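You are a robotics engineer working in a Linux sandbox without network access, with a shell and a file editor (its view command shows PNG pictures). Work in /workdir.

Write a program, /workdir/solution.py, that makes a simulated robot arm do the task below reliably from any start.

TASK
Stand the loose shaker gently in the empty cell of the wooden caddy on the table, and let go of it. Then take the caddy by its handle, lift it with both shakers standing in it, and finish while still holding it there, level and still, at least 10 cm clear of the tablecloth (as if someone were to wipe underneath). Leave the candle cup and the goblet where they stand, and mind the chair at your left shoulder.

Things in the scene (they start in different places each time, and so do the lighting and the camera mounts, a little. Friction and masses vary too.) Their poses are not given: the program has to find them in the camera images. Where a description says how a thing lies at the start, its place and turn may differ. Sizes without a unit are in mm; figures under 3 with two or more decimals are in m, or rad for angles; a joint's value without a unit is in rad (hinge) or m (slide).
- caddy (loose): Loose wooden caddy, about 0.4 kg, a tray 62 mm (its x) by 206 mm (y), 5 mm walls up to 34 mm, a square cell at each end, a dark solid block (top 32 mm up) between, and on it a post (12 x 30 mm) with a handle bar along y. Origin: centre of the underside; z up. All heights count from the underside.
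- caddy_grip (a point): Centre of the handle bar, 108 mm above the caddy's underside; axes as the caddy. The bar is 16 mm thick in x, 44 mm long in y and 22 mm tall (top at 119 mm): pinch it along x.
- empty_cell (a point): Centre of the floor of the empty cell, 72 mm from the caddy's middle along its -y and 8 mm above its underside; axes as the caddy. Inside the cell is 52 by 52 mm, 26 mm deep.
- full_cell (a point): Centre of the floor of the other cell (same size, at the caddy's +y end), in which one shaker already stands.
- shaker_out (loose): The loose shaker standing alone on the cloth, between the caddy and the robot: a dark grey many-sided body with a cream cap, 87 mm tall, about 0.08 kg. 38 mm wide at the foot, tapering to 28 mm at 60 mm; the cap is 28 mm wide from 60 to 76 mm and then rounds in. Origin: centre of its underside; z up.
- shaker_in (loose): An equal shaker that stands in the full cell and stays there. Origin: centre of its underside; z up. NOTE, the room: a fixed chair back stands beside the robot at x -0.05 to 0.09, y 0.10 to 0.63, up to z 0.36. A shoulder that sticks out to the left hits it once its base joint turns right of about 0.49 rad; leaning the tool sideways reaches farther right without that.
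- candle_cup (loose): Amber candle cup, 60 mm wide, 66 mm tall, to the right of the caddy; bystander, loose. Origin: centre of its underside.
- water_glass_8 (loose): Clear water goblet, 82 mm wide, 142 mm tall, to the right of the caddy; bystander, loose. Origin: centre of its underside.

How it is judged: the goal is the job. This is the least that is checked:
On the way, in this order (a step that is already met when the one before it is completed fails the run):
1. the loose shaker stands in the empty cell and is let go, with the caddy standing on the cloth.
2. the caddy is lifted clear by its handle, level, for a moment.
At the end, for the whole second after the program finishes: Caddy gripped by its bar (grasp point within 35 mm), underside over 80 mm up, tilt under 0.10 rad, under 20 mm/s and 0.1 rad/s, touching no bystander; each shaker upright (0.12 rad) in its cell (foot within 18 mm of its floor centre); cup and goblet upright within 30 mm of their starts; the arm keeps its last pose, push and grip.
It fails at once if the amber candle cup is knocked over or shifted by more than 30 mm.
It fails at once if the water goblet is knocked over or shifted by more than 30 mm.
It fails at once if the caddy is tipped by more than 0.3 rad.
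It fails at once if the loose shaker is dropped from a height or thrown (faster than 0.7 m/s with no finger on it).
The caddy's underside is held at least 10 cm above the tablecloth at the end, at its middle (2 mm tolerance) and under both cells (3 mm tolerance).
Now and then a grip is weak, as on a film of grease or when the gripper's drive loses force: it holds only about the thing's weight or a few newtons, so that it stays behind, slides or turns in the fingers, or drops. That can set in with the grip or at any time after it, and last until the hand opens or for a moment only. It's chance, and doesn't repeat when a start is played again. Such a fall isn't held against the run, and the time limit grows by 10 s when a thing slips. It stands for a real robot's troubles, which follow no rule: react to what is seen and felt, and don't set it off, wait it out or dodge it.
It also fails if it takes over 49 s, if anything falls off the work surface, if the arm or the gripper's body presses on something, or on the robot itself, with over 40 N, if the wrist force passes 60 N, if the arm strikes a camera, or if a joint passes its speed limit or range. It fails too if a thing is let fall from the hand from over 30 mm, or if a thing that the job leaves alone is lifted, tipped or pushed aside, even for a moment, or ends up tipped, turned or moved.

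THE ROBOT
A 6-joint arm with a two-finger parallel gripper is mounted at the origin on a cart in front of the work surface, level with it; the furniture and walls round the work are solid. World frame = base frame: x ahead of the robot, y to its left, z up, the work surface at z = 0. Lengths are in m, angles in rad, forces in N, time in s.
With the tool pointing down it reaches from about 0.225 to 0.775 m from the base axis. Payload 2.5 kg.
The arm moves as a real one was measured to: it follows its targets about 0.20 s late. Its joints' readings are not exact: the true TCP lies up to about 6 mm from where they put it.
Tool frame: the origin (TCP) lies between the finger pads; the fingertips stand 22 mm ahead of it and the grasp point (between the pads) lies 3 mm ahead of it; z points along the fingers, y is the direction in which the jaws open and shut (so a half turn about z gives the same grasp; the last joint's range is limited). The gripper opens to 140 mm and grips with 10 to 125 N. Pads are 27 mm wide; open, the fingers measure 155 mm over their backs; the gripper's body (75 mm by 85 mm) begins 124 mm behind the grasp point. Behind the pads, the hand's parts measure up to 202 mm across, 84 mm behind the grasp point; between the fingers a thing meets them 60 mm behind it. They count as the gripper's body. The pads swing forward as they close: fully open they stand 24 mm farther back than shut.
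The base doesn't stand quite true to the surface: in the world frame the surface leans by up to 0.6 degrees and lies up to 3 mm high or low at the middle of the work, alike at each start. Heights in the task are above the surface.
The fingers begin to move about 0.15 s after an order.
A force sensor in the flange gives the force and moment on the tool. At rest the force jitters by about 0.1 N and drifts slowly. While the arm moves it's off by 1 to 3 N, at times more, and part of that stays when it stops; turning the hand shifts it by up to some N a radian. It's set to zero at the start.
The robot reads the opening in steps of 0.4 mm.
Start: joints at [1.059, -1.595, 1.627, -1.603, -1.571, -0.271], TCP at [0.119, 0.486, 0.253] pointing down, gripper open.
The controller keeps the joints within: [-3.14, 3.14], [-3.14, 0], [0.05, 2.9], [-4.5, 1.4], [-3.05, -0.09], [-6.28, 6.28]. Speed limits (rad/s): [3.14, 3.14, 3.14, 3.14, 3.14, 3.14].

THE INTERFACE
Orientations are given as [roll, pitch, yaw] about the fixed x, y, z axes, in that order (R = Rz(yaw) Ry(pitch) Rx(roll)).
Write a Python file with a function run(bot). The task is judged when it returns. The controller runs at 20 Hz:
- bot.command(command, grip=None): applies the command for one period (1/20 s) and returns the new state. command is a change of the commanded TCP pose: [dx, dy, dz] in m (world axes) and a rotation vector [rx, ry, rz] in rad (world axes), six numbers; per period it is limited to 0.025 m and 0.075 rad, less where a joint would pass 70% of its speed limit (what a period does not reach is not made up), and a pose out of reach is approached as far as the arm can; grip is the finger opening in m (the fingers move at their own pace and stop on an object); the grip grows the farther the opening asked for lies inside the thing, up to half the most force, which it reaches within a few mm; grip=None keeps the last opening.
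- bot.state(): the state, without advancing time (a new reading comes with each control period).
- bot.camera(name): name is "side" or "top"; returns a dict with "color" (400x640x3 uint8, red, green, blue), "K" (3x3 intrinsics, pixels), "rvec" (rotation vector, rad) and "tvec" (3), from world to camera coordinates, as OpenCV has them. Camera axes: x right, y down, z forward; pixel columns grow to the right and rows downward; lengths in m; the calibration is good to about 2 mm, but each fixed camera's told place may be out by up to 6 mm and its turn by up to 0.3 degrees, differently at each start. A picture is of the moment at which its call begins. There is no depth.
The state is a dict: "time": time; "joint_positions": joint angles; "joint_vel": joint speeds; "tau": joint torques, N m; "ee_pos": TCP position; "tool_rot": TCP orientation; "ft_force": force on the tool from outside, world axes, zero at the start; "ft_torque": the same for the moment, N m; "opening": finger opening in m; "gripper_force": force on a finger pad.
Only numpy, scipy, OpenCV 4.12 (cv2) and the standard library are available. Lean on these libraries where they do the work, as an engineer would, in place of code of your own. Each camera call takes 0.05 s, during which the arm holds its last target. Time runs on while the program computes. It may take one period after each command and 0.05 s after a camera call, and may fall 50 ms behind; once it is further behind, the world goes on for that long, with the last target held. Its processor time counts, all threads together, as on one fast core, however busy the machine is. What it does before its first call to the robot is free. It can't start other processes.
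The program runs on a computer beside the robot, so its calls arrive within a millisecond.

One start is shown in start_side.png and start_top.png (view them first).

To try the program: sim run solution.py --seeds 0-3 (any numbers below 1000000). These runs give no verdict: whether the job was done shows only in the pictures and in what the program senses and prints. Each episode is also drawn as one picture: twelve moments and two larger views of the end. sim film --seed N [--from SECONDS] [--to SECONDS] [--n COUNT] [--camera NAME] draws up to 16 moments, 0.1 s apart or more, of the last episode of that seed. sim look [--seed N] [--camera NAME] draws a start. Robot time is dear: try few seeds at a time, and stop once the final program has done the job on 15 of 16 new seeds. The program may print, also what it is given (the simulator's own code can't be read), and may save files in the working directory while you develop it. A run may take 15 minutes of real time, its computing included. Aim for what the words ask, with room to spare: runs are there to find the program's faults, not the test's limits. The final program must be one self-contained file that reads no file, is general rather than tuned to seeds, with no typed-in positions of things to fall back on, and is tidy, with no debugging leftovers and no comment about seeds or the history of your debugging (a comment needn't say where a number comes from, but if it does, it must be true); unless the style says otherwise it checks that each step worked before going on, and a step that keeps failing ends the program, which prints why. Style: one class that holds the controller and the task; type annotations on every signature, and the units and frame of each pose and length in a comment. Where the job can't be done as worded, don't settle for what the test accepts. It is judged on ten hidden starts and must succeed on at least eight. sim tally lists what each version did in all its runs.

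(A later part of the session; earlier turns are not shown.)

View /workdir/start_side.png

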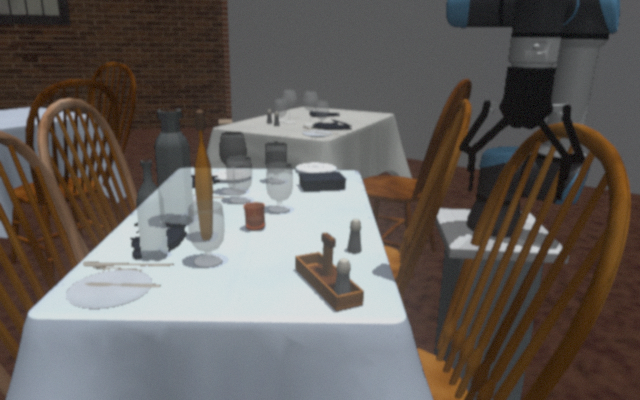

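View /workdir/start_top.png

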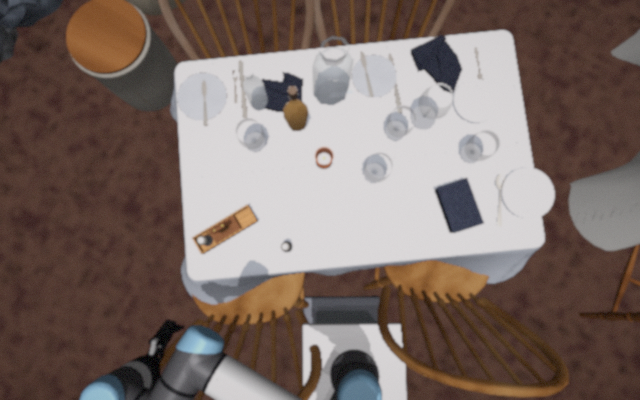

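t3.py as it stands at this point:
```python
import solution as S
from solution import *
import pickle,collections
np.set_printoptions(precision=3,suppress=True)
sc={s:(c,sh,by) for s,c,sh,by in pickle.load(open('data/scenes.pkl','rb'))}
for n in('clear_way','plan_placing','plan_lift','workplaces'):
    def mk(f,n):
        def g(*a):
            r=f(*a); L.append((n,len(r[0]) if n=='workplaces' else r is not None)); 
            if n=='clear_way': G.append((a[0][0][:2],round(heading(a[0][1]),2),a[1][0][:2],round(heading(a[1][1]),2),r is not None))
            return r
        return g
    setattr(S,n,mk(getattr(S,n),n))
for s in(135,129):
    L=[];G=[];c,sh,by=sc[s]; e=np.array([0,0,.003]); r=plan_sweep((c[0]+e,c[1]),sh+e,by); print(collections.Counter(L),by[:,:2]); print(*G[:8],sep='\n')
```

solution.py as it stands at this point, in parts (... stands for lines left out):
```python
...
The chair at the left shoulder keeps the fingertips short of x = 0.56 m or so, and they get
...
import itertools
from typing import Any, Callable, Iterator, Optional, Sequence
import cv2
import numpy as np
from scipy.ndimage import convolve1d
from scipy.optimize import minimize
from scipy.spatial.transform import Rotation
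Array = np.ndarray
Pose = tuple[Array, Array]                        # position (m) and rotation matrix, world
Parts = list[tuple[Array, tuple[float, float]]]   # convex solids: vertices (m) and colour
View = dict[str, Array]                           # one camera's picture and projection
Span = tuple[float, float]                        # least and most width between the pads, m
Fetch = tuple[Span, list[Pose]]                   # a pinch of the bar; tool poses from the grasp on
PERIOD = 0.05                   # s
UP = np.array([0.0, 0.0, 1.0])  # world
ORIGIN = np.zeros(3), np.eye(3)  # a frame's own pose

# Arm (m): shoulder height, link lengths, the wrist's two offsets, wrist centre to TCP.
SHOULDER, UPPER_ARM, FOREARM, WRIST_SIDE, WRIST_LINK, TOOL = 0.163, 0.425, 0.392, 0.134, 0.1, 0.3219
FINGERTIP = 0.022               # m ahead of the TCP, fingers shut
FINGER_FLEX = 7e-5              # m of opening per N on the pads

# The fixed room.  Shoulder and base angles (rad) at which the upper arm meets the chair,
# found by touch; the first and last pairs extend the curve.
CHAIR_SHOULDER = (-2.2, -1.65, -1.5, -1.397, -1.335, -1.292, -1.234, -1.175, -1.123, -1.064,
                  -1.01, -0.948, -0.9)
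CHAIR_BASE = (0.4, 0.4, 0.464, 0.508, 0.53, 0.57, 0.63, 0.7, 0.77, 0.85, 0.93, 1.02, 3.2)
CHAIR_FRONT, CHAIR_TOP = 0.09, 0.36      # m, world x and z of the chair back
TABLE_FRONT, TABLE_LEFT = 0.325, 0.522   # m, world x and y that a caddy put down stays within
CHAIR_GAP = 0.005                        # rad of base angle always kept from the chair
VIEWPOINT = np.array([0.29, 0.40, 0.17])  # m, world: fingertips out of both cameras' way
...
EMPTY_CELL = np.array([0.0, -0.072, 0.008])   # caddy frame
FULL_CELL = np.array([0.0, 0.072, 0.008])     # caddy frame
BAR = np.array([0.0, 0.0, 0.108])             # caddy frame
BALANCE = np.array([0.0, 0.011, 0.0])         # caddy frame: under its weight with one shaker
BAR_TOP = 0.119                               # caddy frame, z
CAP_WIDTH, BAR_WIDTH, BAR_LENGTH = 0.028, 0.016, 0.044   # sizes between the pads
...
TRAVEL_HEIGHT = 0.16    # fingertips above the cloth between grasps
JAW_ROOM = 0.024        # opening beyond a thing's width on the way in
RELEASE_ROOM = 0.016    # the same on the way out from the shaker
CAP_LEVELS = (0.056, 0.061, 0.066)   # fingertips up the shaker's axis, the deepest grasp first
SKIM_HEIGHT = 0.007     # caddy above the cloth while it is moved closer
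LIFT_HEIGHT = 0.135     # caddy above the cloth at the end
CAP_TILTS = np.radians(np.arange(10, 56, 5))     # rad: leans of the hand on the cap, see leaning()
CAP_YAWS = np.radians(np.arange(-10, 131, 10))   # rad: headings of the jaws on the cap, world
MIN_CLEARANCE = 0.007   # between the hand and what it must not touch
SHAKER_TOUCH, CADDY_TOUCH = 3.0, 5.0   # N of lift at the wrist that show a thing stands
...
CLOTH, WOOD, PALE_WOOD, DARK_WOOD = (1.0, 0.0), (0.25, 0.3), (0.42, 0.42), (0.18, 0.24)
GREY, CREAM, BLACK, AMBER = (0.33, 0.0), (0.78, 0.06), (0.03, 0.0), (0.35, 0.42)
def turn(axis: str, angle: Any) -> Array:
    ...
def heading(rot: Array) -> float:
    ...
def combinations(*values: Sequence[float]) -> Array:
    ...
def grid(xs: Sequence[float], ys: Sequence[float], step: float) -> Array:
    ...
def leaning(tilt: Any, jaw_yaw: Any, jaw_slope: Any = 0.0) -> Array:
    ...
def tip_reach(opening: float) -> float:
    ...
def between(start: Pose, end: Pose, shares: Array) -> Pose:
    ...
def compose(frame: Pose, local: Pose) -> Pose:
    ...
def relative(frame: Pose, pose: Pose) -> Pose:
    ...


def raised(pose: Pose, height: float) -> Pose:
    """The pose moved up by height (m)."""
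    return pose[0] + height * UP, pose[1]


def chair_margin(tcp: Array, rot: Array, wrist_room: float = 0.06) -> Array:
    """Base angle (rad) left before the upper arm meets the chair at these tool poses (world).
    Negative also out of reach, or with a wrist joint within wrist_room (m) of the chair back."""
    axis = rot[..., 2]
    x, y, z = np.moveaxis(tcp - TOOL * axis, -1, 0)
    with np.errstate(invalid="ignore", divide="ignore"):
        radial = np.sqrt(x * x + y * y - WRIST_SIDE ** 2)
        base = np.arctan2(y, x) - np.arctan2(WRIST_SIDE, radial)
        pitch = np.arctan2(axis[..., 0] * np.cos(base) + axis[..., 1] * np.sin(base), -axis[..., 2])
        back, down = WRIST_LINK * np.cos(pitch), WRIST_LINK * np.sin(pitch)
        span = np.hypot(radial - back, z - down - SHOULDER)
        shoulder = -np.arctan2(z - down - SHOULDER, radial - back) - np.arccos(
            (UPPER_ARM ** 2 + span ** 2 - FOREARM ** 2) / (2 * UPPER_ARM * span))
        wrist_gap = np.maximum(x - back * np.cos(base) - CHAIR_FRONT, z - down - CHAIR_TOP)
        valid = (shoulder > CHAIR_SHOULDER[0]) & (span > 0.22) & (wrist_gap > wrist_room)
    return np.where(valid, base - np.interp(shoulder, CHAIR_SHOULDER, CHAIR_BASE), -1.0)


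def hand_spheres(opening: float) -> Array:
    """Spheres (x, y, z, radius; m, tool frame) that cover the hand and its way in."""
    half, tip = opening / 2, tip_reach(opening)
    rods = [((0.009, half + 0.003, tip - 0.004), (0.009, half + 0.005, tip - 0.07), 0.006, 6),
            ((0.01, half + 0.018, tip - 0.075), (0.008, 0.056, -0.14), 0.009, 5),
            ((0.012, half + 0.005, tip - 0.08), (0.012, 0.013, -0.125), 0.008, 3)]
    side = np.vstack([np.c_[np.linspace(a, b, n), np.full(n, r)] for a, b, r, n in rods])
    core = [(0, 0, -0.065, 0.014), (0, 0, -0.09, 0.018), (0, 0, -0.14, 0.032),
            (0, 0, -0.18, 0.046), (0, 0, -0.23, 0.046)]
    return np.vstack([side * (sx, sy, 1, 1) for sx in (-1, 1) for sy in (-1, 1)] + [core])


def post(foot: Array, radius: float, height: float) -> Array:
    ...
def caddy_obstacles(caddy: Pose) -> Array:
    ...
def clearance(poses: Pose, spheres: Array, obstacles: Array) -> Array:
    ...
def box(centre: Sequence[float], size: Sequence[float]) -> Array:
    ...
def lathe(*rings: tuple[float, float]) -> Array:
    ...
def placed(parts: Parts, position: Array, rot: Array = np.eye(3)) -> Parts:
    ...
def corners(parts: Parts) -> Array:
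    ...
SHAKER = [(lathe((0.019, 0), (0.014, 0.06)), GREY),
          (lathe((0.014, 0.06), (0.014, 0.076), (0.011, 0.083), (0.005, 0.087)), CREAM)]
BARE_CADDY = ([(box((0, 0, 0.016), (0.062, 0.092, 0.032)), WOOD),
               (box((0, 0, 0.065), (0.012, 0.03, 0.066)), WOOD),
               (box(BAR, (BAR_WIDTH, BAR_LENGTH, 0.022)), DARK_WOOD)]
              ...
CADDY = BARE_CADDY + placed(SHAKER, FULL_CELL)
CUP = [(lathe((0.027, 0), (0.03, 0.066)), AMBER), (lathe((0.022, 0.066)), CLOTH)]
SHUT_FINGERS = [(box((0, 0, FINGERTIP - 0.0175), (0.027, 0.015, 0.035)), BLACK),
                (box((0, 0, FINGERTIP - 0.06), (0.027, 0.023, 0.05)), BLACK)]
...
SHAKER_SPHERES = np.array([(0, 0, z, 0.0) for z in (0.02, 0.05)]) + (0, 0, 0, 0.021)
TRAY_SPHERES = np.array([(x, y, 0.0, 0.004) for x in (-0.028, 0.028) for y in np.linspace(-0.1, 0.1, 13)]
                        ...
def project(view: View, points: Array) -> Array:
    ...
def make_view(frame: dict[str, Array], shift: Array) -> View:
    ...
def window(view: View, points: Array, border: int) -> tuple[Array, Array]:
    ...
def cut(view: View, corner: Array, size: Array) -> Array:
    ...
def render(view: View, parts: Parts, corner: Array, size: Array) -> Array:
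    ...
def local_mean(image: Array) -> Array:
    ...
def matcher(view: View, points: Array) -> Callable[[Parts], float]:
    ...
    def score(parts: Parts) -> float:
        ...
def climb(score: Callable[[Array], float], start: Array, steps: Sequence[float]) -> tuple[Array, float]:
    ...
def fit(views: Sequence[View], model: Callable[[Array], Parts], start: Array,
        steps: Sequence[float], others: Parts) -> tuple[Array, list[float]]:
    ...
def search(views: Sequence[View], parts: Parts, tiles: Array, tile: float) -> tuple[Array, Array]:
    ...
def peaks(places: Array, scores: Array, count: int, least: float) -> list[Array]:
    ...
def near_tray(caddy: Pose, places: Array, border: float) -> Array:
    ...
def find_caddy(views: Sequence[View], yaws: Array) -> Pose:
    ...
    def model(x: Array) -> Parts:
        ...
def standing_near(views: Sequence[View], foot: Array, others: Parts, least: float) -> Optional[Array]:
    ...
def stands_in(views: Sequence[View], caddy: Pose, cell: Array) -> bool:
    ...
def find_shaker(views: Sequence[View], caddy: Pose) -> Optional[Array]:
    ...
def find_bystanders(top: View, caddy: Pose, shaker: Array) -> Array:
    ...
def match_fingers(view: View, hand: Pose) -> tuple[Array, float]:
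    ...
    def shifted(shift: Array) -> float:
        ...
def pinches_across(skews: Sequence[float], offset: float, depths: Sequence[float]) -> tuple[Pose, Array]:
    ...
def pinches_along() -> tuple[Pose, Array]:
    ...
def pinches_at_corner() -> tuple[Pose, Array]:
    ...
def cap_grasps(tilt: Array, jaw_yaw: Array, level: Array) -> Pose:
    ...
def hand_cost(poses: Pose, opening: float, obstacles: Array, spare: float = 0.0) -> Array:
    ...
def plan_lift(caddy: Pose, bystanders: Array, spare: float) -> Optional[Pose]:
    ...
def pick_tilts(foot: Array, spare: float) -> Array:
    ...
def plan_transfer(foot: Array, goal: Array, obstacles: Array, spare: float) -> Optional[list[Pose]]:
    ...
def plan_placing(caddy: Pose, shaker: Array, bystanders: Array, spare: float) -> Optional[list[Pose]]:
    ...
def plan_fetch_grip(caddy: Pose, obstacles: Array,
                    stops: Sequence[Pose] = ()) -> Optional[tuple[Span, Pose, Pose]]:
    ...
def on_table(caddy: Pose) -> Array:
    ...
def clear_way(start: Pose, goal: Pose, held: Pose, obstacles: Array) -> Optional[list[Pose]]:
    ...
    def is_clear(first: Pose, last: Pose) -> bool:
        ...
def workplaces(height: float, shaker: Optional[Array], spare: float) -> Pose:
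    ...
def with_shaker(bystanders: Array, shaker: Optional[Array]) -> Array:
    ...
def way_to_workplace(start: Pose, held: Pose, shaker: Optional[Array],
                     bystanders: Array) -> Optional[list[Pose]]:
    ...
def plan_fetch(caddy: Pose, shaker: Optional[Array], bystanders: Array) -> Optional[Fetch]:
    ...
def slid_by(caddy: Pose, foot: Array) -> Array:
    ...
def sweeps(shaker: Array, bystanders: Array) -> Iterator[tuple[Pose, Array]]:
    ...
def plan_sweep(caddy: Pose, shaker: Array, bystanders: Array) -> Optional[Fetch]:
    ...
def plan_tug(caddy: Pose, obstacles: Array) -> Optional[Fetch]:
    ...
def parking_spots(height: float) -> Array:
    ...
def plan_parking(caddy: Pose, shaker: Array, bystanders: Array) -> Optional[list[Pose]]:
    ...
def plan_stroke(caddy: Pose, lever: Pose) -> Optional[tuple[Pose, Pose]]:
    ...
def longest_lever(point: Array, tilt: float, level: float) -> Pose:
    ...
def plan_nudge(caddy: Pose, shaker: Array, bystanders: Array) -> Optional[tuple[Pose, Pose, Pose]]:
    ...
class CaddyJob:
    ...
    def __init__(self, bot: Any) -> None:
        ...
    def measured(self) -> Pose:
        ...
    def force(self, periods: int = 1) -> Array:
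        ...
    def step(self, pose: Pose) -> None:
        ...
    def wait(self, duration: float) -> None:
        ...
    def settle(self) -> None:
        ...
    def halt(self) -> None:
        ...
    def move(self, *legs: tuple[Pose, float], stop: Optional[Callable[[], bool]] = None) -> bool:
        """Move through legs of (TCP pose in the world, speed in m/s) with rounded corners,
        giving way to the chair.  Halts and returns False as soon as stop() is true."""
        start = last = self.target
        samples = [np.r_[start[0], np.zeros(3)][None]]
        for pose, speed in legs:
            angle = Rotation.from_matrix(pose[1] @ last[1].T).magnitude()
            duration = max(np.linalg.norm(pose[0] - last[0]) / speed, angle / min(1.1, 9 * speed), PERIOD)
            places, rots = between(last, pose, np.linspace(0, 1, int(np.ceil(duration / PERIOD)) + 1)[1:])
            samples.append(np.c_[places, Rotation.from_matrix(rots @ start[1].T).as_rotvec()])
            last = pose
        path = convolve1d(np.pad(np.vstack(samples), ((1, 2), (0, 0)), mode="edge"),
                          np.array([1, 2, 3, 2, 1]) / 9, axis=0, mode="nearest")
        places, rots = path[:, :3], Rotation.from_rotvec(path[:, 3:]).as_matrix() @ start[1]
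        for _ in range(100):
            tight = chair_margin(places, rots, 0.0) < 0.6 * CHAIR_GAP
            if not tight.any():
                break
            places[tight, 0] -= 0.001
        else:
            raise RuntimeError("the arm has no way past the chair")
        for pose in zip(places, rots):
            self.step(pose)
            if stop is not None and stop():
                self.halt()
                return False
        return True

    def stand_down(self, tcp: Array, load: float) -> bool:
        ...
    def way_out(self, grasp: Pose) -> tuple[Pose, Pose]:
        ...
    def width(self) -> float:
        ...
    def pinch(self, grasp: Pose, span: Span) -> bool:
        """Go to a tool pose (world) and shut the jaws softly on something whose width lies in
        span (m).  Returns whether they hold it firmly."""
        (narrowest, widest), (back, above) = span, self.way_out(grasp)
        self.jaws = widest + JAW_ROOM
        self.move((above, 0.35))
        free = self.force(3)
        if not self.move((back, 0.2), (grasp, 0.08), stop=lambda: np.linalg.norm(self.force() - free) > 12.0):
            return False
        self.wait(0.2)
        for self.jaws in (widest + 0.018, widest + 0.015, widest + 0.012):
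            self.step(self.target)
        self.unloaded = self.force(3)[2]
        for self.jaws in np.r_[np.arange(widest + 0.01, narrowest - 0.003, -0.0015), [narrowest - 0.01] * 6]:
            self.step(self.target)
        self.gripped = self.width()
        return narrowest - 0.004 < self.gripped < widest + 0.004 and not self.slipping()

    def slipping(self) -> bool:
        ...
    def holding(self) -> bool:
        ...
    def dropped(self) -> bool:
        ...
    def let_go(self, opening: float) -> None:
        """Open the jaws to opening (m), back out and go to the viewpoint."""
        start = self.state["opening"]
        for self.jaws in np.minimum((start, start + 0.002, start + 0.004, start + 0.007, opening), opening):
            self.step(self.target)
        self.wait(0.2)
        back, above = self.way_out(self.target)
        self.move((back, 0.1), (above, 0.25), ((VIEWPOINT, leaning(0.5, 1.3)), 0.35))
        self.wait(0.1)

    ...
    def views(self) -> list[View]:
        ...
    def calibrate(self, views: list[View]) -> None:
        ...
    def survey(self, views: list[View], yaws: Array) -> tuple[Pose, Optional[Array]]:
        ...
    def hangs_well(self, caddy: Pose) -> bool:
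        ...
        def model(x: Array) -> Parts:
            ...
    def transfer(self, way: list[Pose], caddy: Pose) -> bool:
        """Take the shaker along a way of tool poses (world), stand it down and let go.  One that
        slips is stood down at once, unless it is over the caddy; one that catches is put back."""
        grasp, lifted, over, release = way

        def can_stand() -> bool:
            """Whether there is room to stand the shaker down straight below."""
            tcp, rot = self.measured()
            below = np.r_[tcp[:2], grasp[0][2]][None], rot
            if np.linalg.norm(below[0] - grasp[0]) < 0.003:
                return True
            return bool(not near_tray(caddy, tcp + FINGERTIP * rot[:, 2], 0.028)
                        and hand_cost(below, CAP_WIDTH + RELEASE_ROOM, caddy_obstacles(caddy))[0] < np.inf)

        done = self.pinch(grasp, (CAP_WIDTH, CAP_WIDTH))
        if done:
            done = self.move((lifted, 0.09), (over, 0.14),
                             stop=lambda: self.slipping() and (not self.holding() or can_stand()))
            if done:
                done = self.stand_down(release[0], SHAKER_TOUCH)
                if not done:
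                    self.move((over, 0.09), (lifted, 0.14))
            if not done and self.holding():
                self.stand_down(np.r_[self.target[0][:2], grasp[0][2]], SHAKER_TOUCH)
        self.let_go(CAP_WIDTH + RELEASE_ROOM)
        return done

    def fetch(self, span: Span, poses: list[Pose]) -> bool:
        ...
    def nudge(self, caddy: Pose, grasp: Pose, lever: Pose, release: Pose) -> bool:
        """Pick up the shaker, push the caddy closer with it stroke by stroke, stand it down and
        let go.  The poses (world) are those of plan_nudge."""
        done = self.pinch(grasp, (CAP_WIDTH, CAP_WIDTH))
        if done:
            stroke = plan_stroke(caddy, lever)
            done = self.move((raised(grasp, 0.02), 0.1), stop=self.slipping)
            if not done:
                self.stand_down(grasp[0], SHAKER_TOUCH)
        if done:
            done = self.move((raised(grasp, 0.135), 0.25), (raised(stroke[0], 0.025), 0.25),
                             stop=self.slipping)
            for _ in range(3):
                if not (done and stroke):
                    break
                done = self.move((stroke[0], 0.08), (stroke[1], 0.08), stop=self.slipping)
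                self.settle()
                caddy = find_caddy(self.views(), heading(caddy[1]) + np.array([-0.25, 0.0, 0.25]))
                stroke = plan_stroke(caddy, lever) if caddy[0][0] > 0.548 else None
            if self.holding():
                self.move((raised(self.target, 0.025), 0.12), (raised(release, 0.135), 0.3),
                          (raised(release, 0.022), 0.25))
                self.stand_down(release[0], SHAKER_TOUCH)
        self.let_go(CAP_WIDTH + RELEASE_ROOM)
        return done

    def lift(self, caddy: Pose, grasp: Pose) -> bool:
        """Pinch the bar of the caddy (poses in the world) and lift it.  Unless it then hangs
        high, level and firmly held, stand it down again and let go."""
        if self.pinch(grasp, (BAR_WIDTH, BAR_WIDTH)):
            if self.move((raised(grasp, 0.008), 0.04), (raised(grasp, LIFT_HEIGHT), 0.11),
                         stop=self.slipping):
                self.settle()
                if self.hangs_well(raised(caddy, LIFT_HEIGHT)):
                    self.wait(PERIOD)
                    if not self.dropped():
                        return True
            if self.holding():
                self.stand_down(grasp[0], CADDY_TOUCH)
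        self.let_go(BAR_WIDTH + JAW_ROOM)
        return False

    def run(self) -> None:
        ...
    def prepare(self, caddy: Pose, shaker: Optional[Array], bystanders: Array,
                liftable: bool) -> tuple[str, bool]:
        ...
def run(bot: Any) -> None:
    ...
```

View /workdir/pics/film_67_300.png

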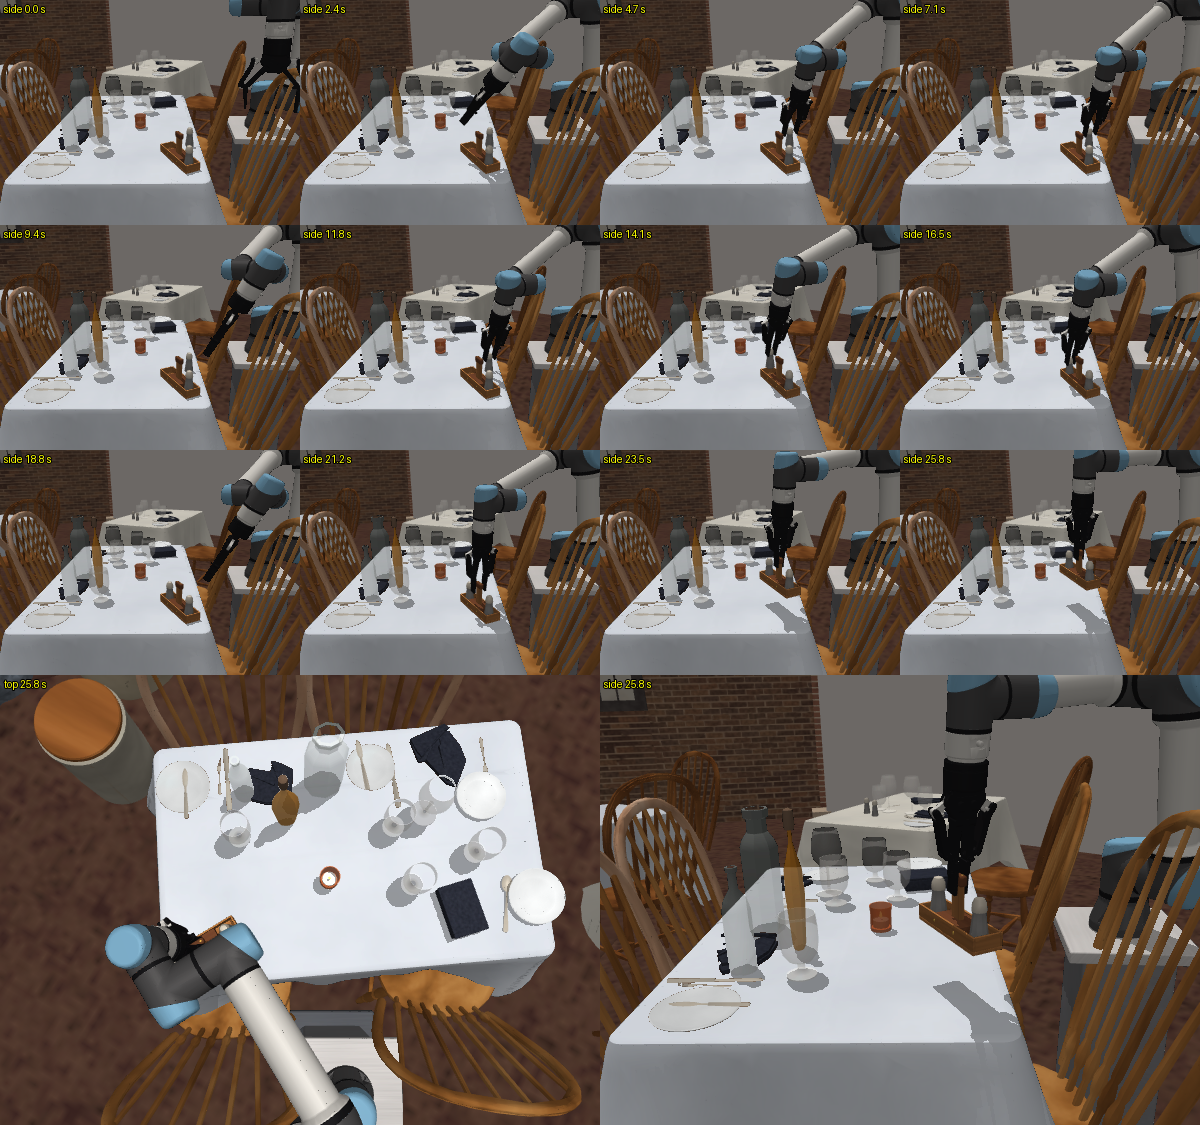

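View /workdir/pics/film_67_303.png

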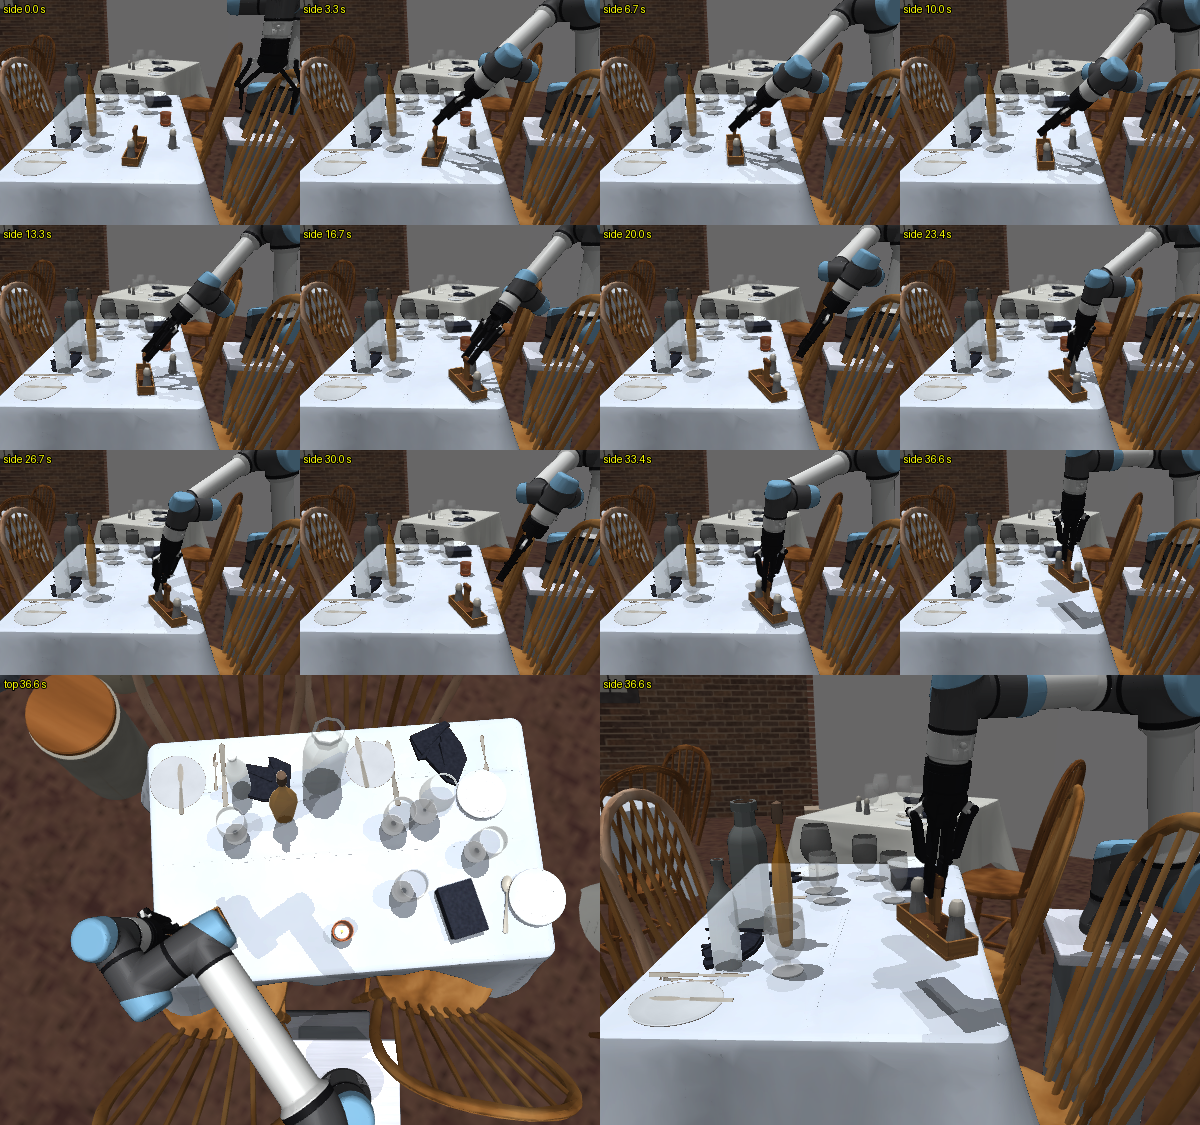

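```bash
cd /workdir && sim run solution.py --seeds 304-309
```

```text
seed 304: ran (39.24 s, 0.89 s of it while the program computed)
  peaks (forces smoothed over 0.04 s; joint_speed as a share of its limit): {'wrist_N': 5.5, 'joint_speed': 0.59}
  printed:
    Done: the caddy is held up with both shakers in it.
seed 305: stopped at 49.00 s: out of time (49.0 s, 1.34 s of it while the program computed)
  peaks (forces smoothed over 0.04 s; joint_speed as a share of its limit): {'wrist_N': 9.04, 'joint_speed': 0.47}
  printed:
    Nudging the caddy closer failed; looking again.
seed 306: ran (27.48 s, 0.93 s of it while the program computed)
  peaks (forces smoothed over 0.04 s; joint_speed as a share of its limit): {'wrist_N': 7.0, 'joint_speed': 0.45}
  printed:
    Done: the caddy is held up with both shakers in it.
seed 307: ran (19.69 s, 0.54 s of it while the program computed)
  peaks (forces smoothed over 0.04 s; joint_speed as a share of its limit): {'wrist_N': 6.64, 'joint_speed': 0.42}
  printed:
    Done: the caddy is held up with both shakers in it.
seed 308: ran (31.0 s, 0.7 s of it while the program computed)
  peaks (forces smoothed over 0.04 s; joint_speed as a share of its limit): {'wrist_N': 7.9, 'joint_speed': 0.48}
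  printed:
    Done: the caddy is held up with both shakers in it.
seed 309: ran (29.76 s, 0.66 s of it while the program computed)
  peaks (forces smoothed over 0.04 s; joint_speed as a share of its limit): {'wrist_N': 7.04, 'joint_speed': 0.57}
  printed:
    Done: the caddy is held up with both shakers in it.
seed 304 drawn, picture: /workdir/pics/film_73_304.png
seed 305 drawn, picture: /workdir/pics/film_73_305.png
seed 306 drawn, picture: /workdir/pics/film_73_306.png
seed 307 drawn, picture: /workdir/pics/film_73_307.png
seed 308 drawn, picture: /workdir/pics/film_73_308.png
seed 309 drawn, picture: /workdir/pics/film_73_309.png
6 run
```

View /workdir/pics/film_73_305.png

View /workdir/pics/film_73_304.png

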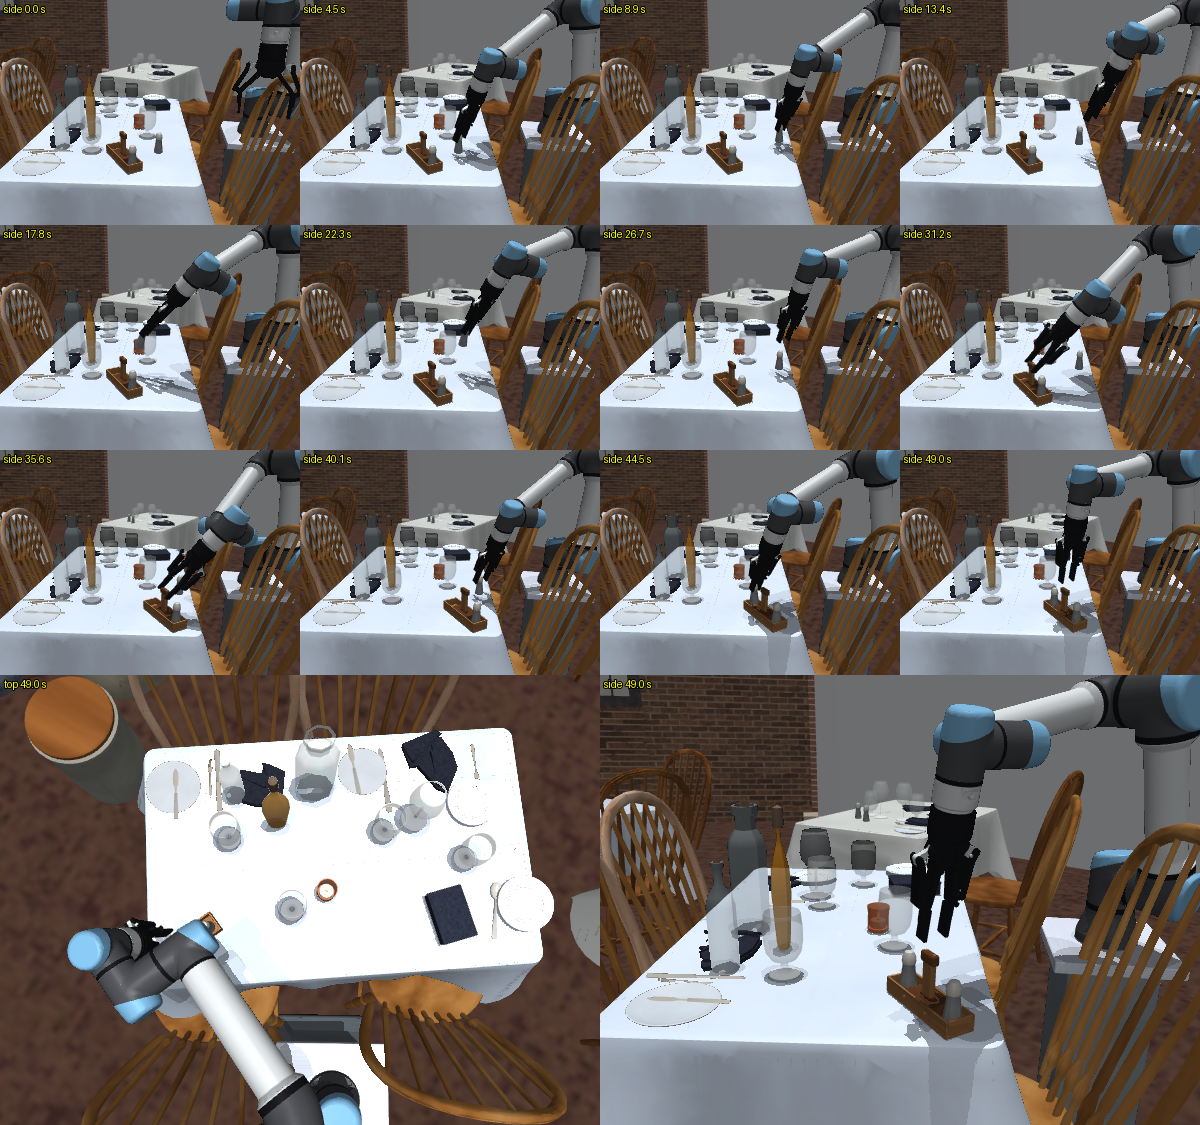

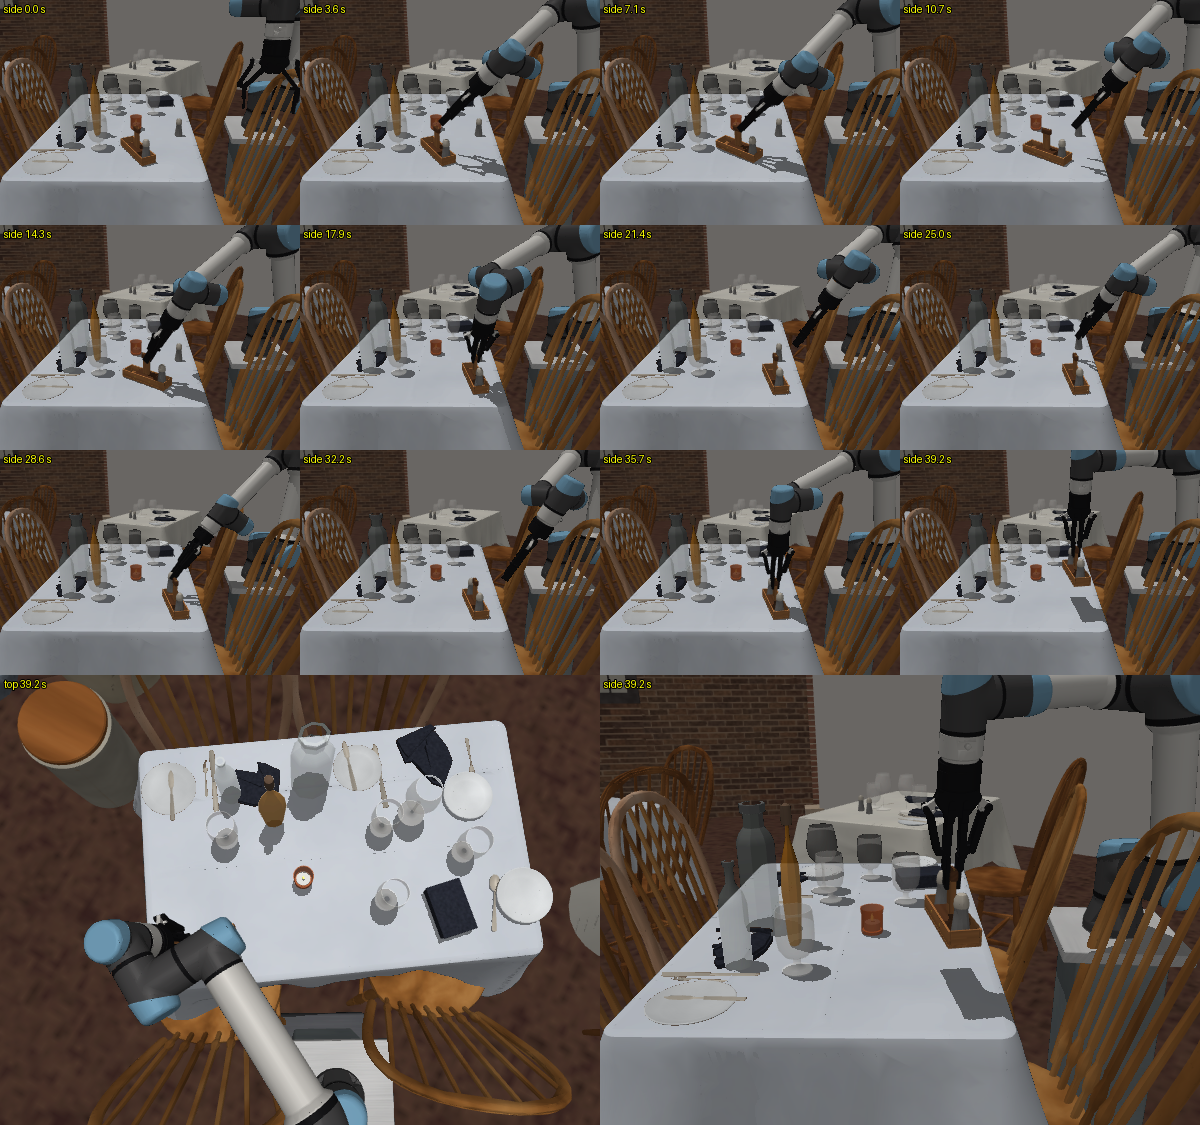

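```bash
cd /workdir && cat kin.py | head -60; cp solution.py v3.py; python3 - <<'P'
s=open('solution.py').read()
def rep(a,b):
    global s
    assert s.count(a)==1,(s.count(a),a)
    s=s.replace(a,b)
rep('''            duration = max(np.linalg.norm(pose[0] - last[0]) / speed, angle / min(1.1, 9 * speed), PERIOD)
''','''            upright = -max(pose[1][2, 2], last[1][2, 2])   # the wrist joints spin faster as the hand leans
            rate = min(1.6 * upright, 9 * speed, 1.4)      # rad/s
            duration = max(np.linalg.norm(pose[0] - last[0]) / speed, angle / rate, PERIOD)
''')
rep("self.move((above, 0.35))","self.move((above, 0.45))")
rep("self.move((back, 0.2), (grasp, 0.08), stop","self.move((back, 0.3), (grasp, 0.1), stop")
rep('''        self.wait(0.2)
        for self.jaws in (widest + 0.018, widest + 0.015, widest + 0.012):
            self.step(self.target)
        self.unloaded = self.force(3)[2]
        for self.jaws in np.r_[np.arange(widest + 0.01, narrowest - 0.003, -0.0015), [narrowest - 0.01] * 6]:
''','''        for self.jaws in np.linspace(widest + 0.02, widest + 0.006, 7):
            self.step(self.target)
        self.unloaded = self.force(3)[2]
        for self.jaws in np.r_[np.arange(widest + 0.004, narrowest - 0.003, -0.0015), [narrowest - 0.01] * 6]:
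''')
rep("self.move((back, 0.1), (above, 0.25), ((VIEWPOINT, leaning(0.5, 1.3)), 0.35))","self.move((back, 0.14), (above, 0.3), ((VIEWPOINT, leaning(0.5, 1.3)), 0.45))")
rep("self.move((lifted, 0.09), (over, 0.14),","self.move((lifted, 0.11), (over, 0.18),")
rep("(raised(grasp, 0.135), 0.25), (raised(stroke[0], 0.025), 0.25)","(raised(grasp, 0.135), 0.3), (raised(stroke[0], 0.025), 0.3)")
rep("(raised(grasp, LIFT_HEIGHT), 0.11)","(raised(grasp, LIFT_HEIGHT), 0.13)")
open('solution.py','w').write(s)
P
```

```text
import numpy as np
B1=np.array([.396,.463,.521,.562,.63,.70,.77,.85,.93,1.02,1.5]);B2=np.array([-1.65,-1.5,-1.35,-1.3,-1.234,-1.175,-1.123,-1.064,-1.01,-.948,-.65])
def ik(p,z):
    W=p-.32186*z; r=np.hypot(W[...,0],W[...,1]); q1=np.arctan2(W[...,1],W[...,0])-np.arcsin(.134/r)
    ze=z[...,0]*np.cos(q1)+z[...,1]*np.sin(q1); zz=z[...,2]; h=np.hypot(ze,zz)
    a=np.sqrt(r*r-.134**2)+.1*zz/h; b=W[...,2]-.163-.1*ze/h
    d=np.hypot(a,b); q2=-np.arctan2(b,a)-np.arccos((.425**2+d*d-.392**2)/(.85*d))
    return q1,q2,W
def margin(p,z):
    q1,q2,W=ik(p,z); return q1-np.interp(q2,B2,B1),W
def tz(th,al): return np.stack([-np.sin(th)*np.cos(al),-np.sin(th)*np.sin(al),-np.cos(th)+0*al],-1)
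if __name__=='__main__':
    print(ik(np.array([0.11924,0.48558,0.2532]),np.array([0,0,-1.])))
    th,al=np.meshgrid(np.radians(np.arange(0,80,1)),np.radians(np.arange(0,360,5)),indexing='ij')
    ys=np.arange(.46,.13,-.04); print('    ',*['%12.2f'%y for y in ys])
    for x in np.arange(.68,.33,-.04):
        o=[]
        for y in ys:
            m,W=margin(np.array([x,y,.075]),tz(th,al)); ok=(m>.03)
            if not ok.any(): o.append('-');continue
            i=np.argmax(ok.any(1)); j=np.nanargmax(m[i]); k=min(i+10,79); a=np.where(ok[k])[0]*5
            o.append('%d@%d/%d-%d'%(i,j*5,a.min(),a.max()))
        print('%.2f'%x,*['%15s'%s for s in o])
    for p,t,a in (([.38,.45,.05],0,0),([.38,.45,.2],0,0),([.42,.36,.07],.35,2.07),([.42,.30,.07],.7,2.07)): print(margin(np.array(p),tz(np.array(t),np.array(a))))
```

```bash
cd /workdir && cat > tj.py <<'P'
import sys,importlib,pickle
M=importlib.import_module(sys.argv[1]); globals().update({k:v for k,v in vars(M).items() if not k.startswith('__')})
np.set_printoptions(precision=2,suppress=True)
def joints(p,R):
    a=R[...,2]; x,y,z=(p-TOOL*a).T; rad=np.sqrt(x*x+y*y-WRIST_SIDE**2); b=np.arctan2(y,x)-np.arctan2(WRIST_SIDE,rad)
    e=np.c_[np.cos(b),np.sin(b),0*b]; n=np.c_[-np.sin(b),np.cos(b),0*b]
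    pitch=np.arctan2((a*e).sum(1),-a[:,2]); bk,dn=.1*np.cos(pitch),.1*np.sin(pitch); sp=np.hypot(rad-bk,z-dn-SHOULDER)
    q2=-np.arctan2(z-dn-SHOULDER,rad-bk)-np.arccos((UPPER_ARM**2+sp**2-FOREARM**2)/(2*UPPER_ARM*sp))
    q3=np.pi-np.arccos((UPPER_ARM**2+FOREARM**2-sp**2)/(2*UPPER_ARM*FOREARM))
    q4=-np.pi/2-pitch-q2-q3; q5=-np.arccos((a*n).sum(1)); w=e*np.cos(pitch)[:,None]+UP*np.sin(pitch)[:,None]
    q6=np.unwrap(np.arctan2((R[...,0]*w).sum(1),(R[...,1]*w).sum(1)))
    return np.c_[b,q2,q3,q4,q5,q6]
class J(CaddyJob):
    def __init__(s):
        s.target=(np.array([.44,.36,.1775]),leaning(.65,1.1)); s.rec=[s.target]; s.state=dict(opening=.03,gripper_force=62); s.cloth=.003; s.jaws=0
    def step(s,p): s.target=p; s.rec.append(p)
    def measured(s): return s.target
    def force(s,n=1): return np.zeros(3)
    slipping=dropped=lambda s:False
    holding=hangs_well=lambda s,*a:True
    def views(s): return None
    def width(s): return s.w
    def pinch(s,g,sp): s.w=sp[0]; return super().pinch(g,sp)
    def fetch(s,w,way):
        super().fetch(w,way)
        held=relative(s.c,way[0]); s.c=compose(way[-1],relative(held,ORIGIN))
        if w[0]==BAR_WIDTH and w[1]<.047:
            j=way[-1][1][:,1]; s.c=(s.c[0],turn('z',np.arctan2(j[1],j[0])))
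        s.way=way; s.held=held
    def nudge(s,c,g,l,p):
        def fc(v,y):
            st=plan_stroke(s.c,l); d=st[1][0]-st[0][0]; s.c=(s.c[0]+d*(1-.007/np.linalg.norm(d)),s.c[1]); return s.c
        M.find_caddy=fc; super().nudge(c,g,l,p); s.sh=compose(p,relative(g,(s.sh,np.eye(3))))[0]
    def transfer(s,w,c):
        super().transfer(w,c); s.sh=compose(w[-1],relative(w[0],(s.sh,np.eye(3))))[0]
out=[]
for s,c,sh,by in pickle.load(open('data/scenes.pkl','rb')):
    j=J(); e=np.array([0,0,.003]); j.c,j.sh=(c[0]+e,c[1]),sh+e; o=[]
    for k in range(6):
        l=plan_lift(j.c,by,0)
        if l and j.sh is None: j.lift(j.c,l); break
        try: r=j.prepare(j.c,j.sh,by,l is not None)
        except RuntimeError as x: o.append('FAIL');break
        o.append(r[0].split()[0])
        if r[0].startswith('placing'): j.sh=None
        if r[0].startswith('sliding'):
            cs=[compose(p,relative(j.held,ORIGIN)) for p in j.way]
            i=[i for i in range(len(cs)-1) if np.linalg.norm(cs[i+1][0]-cs[i][0]-cs[i][1]@(.014,.055,0))<.004][0]; j.sh=slid_by(between(cs[i-1],cs[i],np.linspace(0,1,16)),j.sh)[-1]
    if len(j.rec)<2: continue
    P,R=np.array([r[0] for r in j.rec]),np.array([r[1] for r in j.rec]); v=abs(np.diff(joints(P,R),axis=0))/.05/3.14
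    out.append((v.max(),s,v.max(0),np.linalg.norm(np.diff(P,axis=0),axis=1).max().round(4),Rotation.from_matrix(R[1:]@R[:-1].transpose(0,2,1)).magnitude().max().round(3),len(P)*.05,o))
for r in sorted(out,key=lambda r:-r[0])[:8]: print(*r[1:])
print('max step',max(r[3] for r in out),max(r[4] for r in out))
print([(r[1],round(r[5],1)) for r in sorted(out,key=lambda r:-r[5])[:10]])
P
python3 tj.py v3; python3 tj.py solution
```

```text
154 [0.39 0.2  0.27 0.4  0.29 0.68] 0.0168 0.055 23.950000000000003 ['moving', 'placing']
21 [0.4  0.19 0.22 0.4  0.29 0.67] 0.0172 0.055 23.3 ['moving', 'placing']
17 [0.34 0.18 0.3  0.49 0.27 0.66] 0.0167 0.054 23.35 ['moving', 'placing']
102 [0.34 0.19 0.34 0.49 0.27 0.66] 0.0175 0.054 24.25 ['moving', 'placing']
130 [0.33 0.17 0.31 0.5  0.26 0.64] 0.0172 0.054 23.400000000000002 ['moving', 'placing']
125 [0.31 0.16 0.26 0.49 0.25 0.63] 0.0166 0.054 24.5 ['moving', 'placing']
146 [0.31 0.25 0.44 0.49 0.24 0.63] 0.0171 0.054 24.25 ['moving', 'placing']
10 [0.33 0.27 0.39 0.47 0.38 0.63] 0.0144 0.054 23.8 ['moving', 'placing']
max step 0.0175 0.055
[(2, 49.6), (169, 47.5), (113, 39.1), (133, 38.9), (114, 38.1), (13, 36.8), (12, 36.1), (145, 35.0), (129, 34.4), (173, 28.3)]
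154 [0.47 0.25 0.34 0.5  0.35 0.87] 0.0211 0.068 21.3 ['moving', 'placing']
21 [0.49 0.24 0.27 0.46 0.35 0.86] 0.021 0.067 20.950000000000003 ['moving', 'placing']
171 [0.47 0.24 0.2  0.28 0.3  0.82] 0.0219 0.068 22.05 ['moving', 'placing']
144 [0.45 0.27 0.25 0.3  0.38 0.82] 0.022 0.069 22.6 ['moving', 'placing']
164 [0.39 0.17 0.27 0.5  0.3  0.8 ] 0.0214 0.069 20.700000000000003 ['moving', 'placing']
104 [0.42 0.22 0.22 0.37 0.38 0.8 ] 0.0202 0.069 20.900000000000002 ['moving', 'placing']
15 [0.41 0.25 0.23 0.3  0.36 0.78] 0.0202 0.069 22.85 ['moving', 'placing']
17 [0.38 0.21 0.34 0.56 0.3  0.74] 0.0213 0.07 20.85 ['moving', 'placing']
max step 0.0225 0.07
[(2, 45.2), (169, 43.2), (113, 35.5), (133, 35.1), (114, 34.2), (13, 33.3), (12, 32.8), (145, 31.1), (129, 30.7), (173, 25.7)]
```

```bash
cd /workdir && python3 - <<'P'
s=open('solution.py').read()
def rep(a,b):
    global s
    assert s.count(a)==1,(s.count(a),a)
    s=s.replace(a,b)
i,j=s.index('def chair_margin'),s.index('def hand_spheres')
s=s[:i]+'''def joint_angles(tcp: Array, rot: Array) -> Array:
    """The six joint angles (rad), one row each, at tool poses (world); NaN out of reach."""
    x, y, z = np.moveaxis(tcp - TOOL * rot[..., 2], -1, 0)
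    with np.errstate(invalid="ignore", divide="ignore"):
        radial = np.sqrt(x * x + y * y - WRIST_SIDE ** 2)
        base = np.arctan2(y, x) - np.arctan2(WRIST_SIDE, radial)
        cos, sin = np.cos(base)[..., None], np.sin(base)[..., None]
        ahead, left = cos * rot[..., 0, :] + sin * rot[..., 1, :], cos * rot[..., 1, :] - sin * rot[..., 0, :]
        pitch = np.arctan2(ahead[..., 2], -rot[..., 2, 2])
        out, up = radial - WRIST_LINK * np.cos(pitch), z - WRIST_LINK * np.sin(pitch) - SHOULDER
        elbow = np.arccos((out * out + up * up - UPPER_ARM ** 2 - FOREARM ** 2) / (2 * UPPER_ARM * FOREARM))
        shoulder = -np.arctan2(up, out) - np.arctan2(np.sin(elbow), UPPER_ARM / FOREARM + np.cos(elbow))
        return np.array([base, shoulder, elbow, -np.pi / 2 - pitch - shoulder - elbow,
                         -np.arccos(left[..., 2]), np.arctan2(left[..., 1], -left[..., 0])])


def chair_margin(tcp: Array, rot: Array, wrist_room: float = 0.06) -> Array:
    """Base angle (rad) left before the upper arm meets the chair at these tool poses (world).
    Negative also out of reach, or with a wrist joint within wrist_room (m) of the chair back."""
    base, shoulder, elbow = joint_angles(tcp, rot)[:3]
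    out = UPPER_ARM * np.cos(shoulder) + FOREARM * np.cos(shoulder + elbow)
    height = SHOULDER - UPPER_ARM * np.sin(shoulder) - FOREARM * np.sin(shoulder + elbow)
    wrist_gap = np.maximum(out * np.cos(base) - WRIST_SIDE * np.sin(base) - CHAIR_FRONT, height - CHAIR_TOP)
    valid = (shoulder > CHAIR_SHOULDER[0]) & (elbow < 2.6) & (wrist_gap > wrist_room)
    return np.where(valid, base - np.interp(shoulder, CHAIR_SHOULDER, CHAIR_BASE), -1.0)


'''+s[j:]
rep('''            upright = -max(pose[1][2, 2], last[1][2, 2])   # the wrist joints spin faster as the hand leans
            rate = min(1.6 * upright, 9 * speed, 1.4)      # rad/s
            duration = max(np.linalg.norm(pose[0] - last[0]) / speed, angle / rate, PERIOD)
''','''            joints = np.unwrap(joint_angles(*between(last, pose, np.linspace(0, 1, 11))))
            duration = max(np.linalg.norm(pose[0] - last[0]) / speed, angle / min(TURN_SPEED, 9 * speed),
                           10 * np.nanmax(abs(np.diff(joints))) / JOINT_SPEED, PERIOD)
''')
rep('''FINGER_FLEX = 7e-5              # m of opening per N on the pads
''','''FINGER_FLEX = 7e-5              # m of opening per N on the pads
TURN_SPEED, JOINT_SPEED = 1.35, 1.9   # rad/s of the tool and of a joint: below where commands are clipped
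''')
open('solution.py','w').write(s)
P
python3 - <<'P'
import sys; sys.path.insert(0,'/workdir')
import solution as S, v3, numpy as np, pickle
from scipy.spatial.transform import Rotation as R
np.set_printoptions(precision=3,suppress=True)
log,pics=pickle.load(open('/workdir/runs/s2.pkl','rb'))
for p in pics[::4]:
    st=p[4]; print(S.joint_angles(np.array(st['ee_pos']),R.from_euler('xyz',st['tool_rot']).as_matrix())-st['joint_positions'], np.round(st['joint_positions'][5],2))
rng=np.random.default_rng(0); n=200000
P=rng.uniform((.1,0,0),(.7,.55,.3),(n,3)); Q=S.leaning(rng.uniform(-.8,1.1,n),rng.uniform(-.3,2.4,n),rng.uniform(0,.5,n))
a,b=S.chair_margin(P,Q),v3.chair_margin(P,Q); print((abs(a-b)>1e-9).sum(),(b>0).mean())
print(S.chair_margin(P[:5,None]+P[:3]*0,Q[:3]).shape,S.chair_margin(P[0],Q[0]),S.chair_margin(P[:1],Q[0]))
P
python3 tj.py solution; python3 tp.py | tail -1
```

```text
[ 0.    -0.    -0.     0.     0.    -1.571] -0.27
[ 0.    -0.    -0.     0.    -0.     4.712] -2.13
[ 0.    -0.    -0.     0.    -0.     4.712] -1.93
[ 0.    -0.    -0.     0.    -0.     4.712] -2.01
[ 0.    -0.    -0.     0.    -0.     4.712] -1.71
22 0.19495
(5, 3) -1.0292292630022413 [-1.029]
21 [0.36 0.18 0.2  0.4  0.27 0.6 ] 0.021 0.067 21.200000000000003 ['moving', 'placing']
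167 [0.31 0.23 0.33 0.6  0.2  0.58] 0.0212 0.067 12.65 ['placing']
160 [0.19 0.35 0.51 0.6  0.18 0.44] 0.0219 0.066 20.650000000000002 ['placing', 'moving']
104 [0.37 0.22 0.22 0.29 0.3  0.6 ] 0.0202 0.065 21.200000000000003 ['moving', 'placing']
157 [0.21 0.24 0.37 0.26 0.3  0.59] 0.0186 0.067 20.700000000000003 ['moving', 'placing']
17 [0.32 0.21 0.37 0.48 0.26 0.59] 0.0213 0.067 20.900000000000002 ['moving', 'placing']
102 [0.32 0.26 0.45 0.49 0.25 0.59] 0.0223 0.065 21.75 ['moving', 'placing']
10 [0.35 0.24 0.35 0.42 0.4  0.59] 0.0143 0.066 21.450000000000003 ['moving', 'placing']
max step 0.0225 0.067
[(2, 45.5), (169, 43.0), (113, 35.5), (133, 35.1), (114, 34.4), (13, 33.3), (12, 32.6), (145, 31.1), (129, 30.8), (173, 25.8)]
Counter({('moving', 'placing'): 66, ('placing',): 20, ('nudging', 'moving', 'placing'): 3, ('placing', 'moving'): 2, ('nudging', 'tugging', 'moving', 'placing'): 2, ('FAIL',): 2, ('tugging', 'sliding', 'placing'): 2, ('sliding', 'placing'): 2, ('nudging', 'nudging', 'FAIL'): 1, ('sliding', 'moving', 'placing'): 1, ('setting', 'moving', 'placing'): 1})
```

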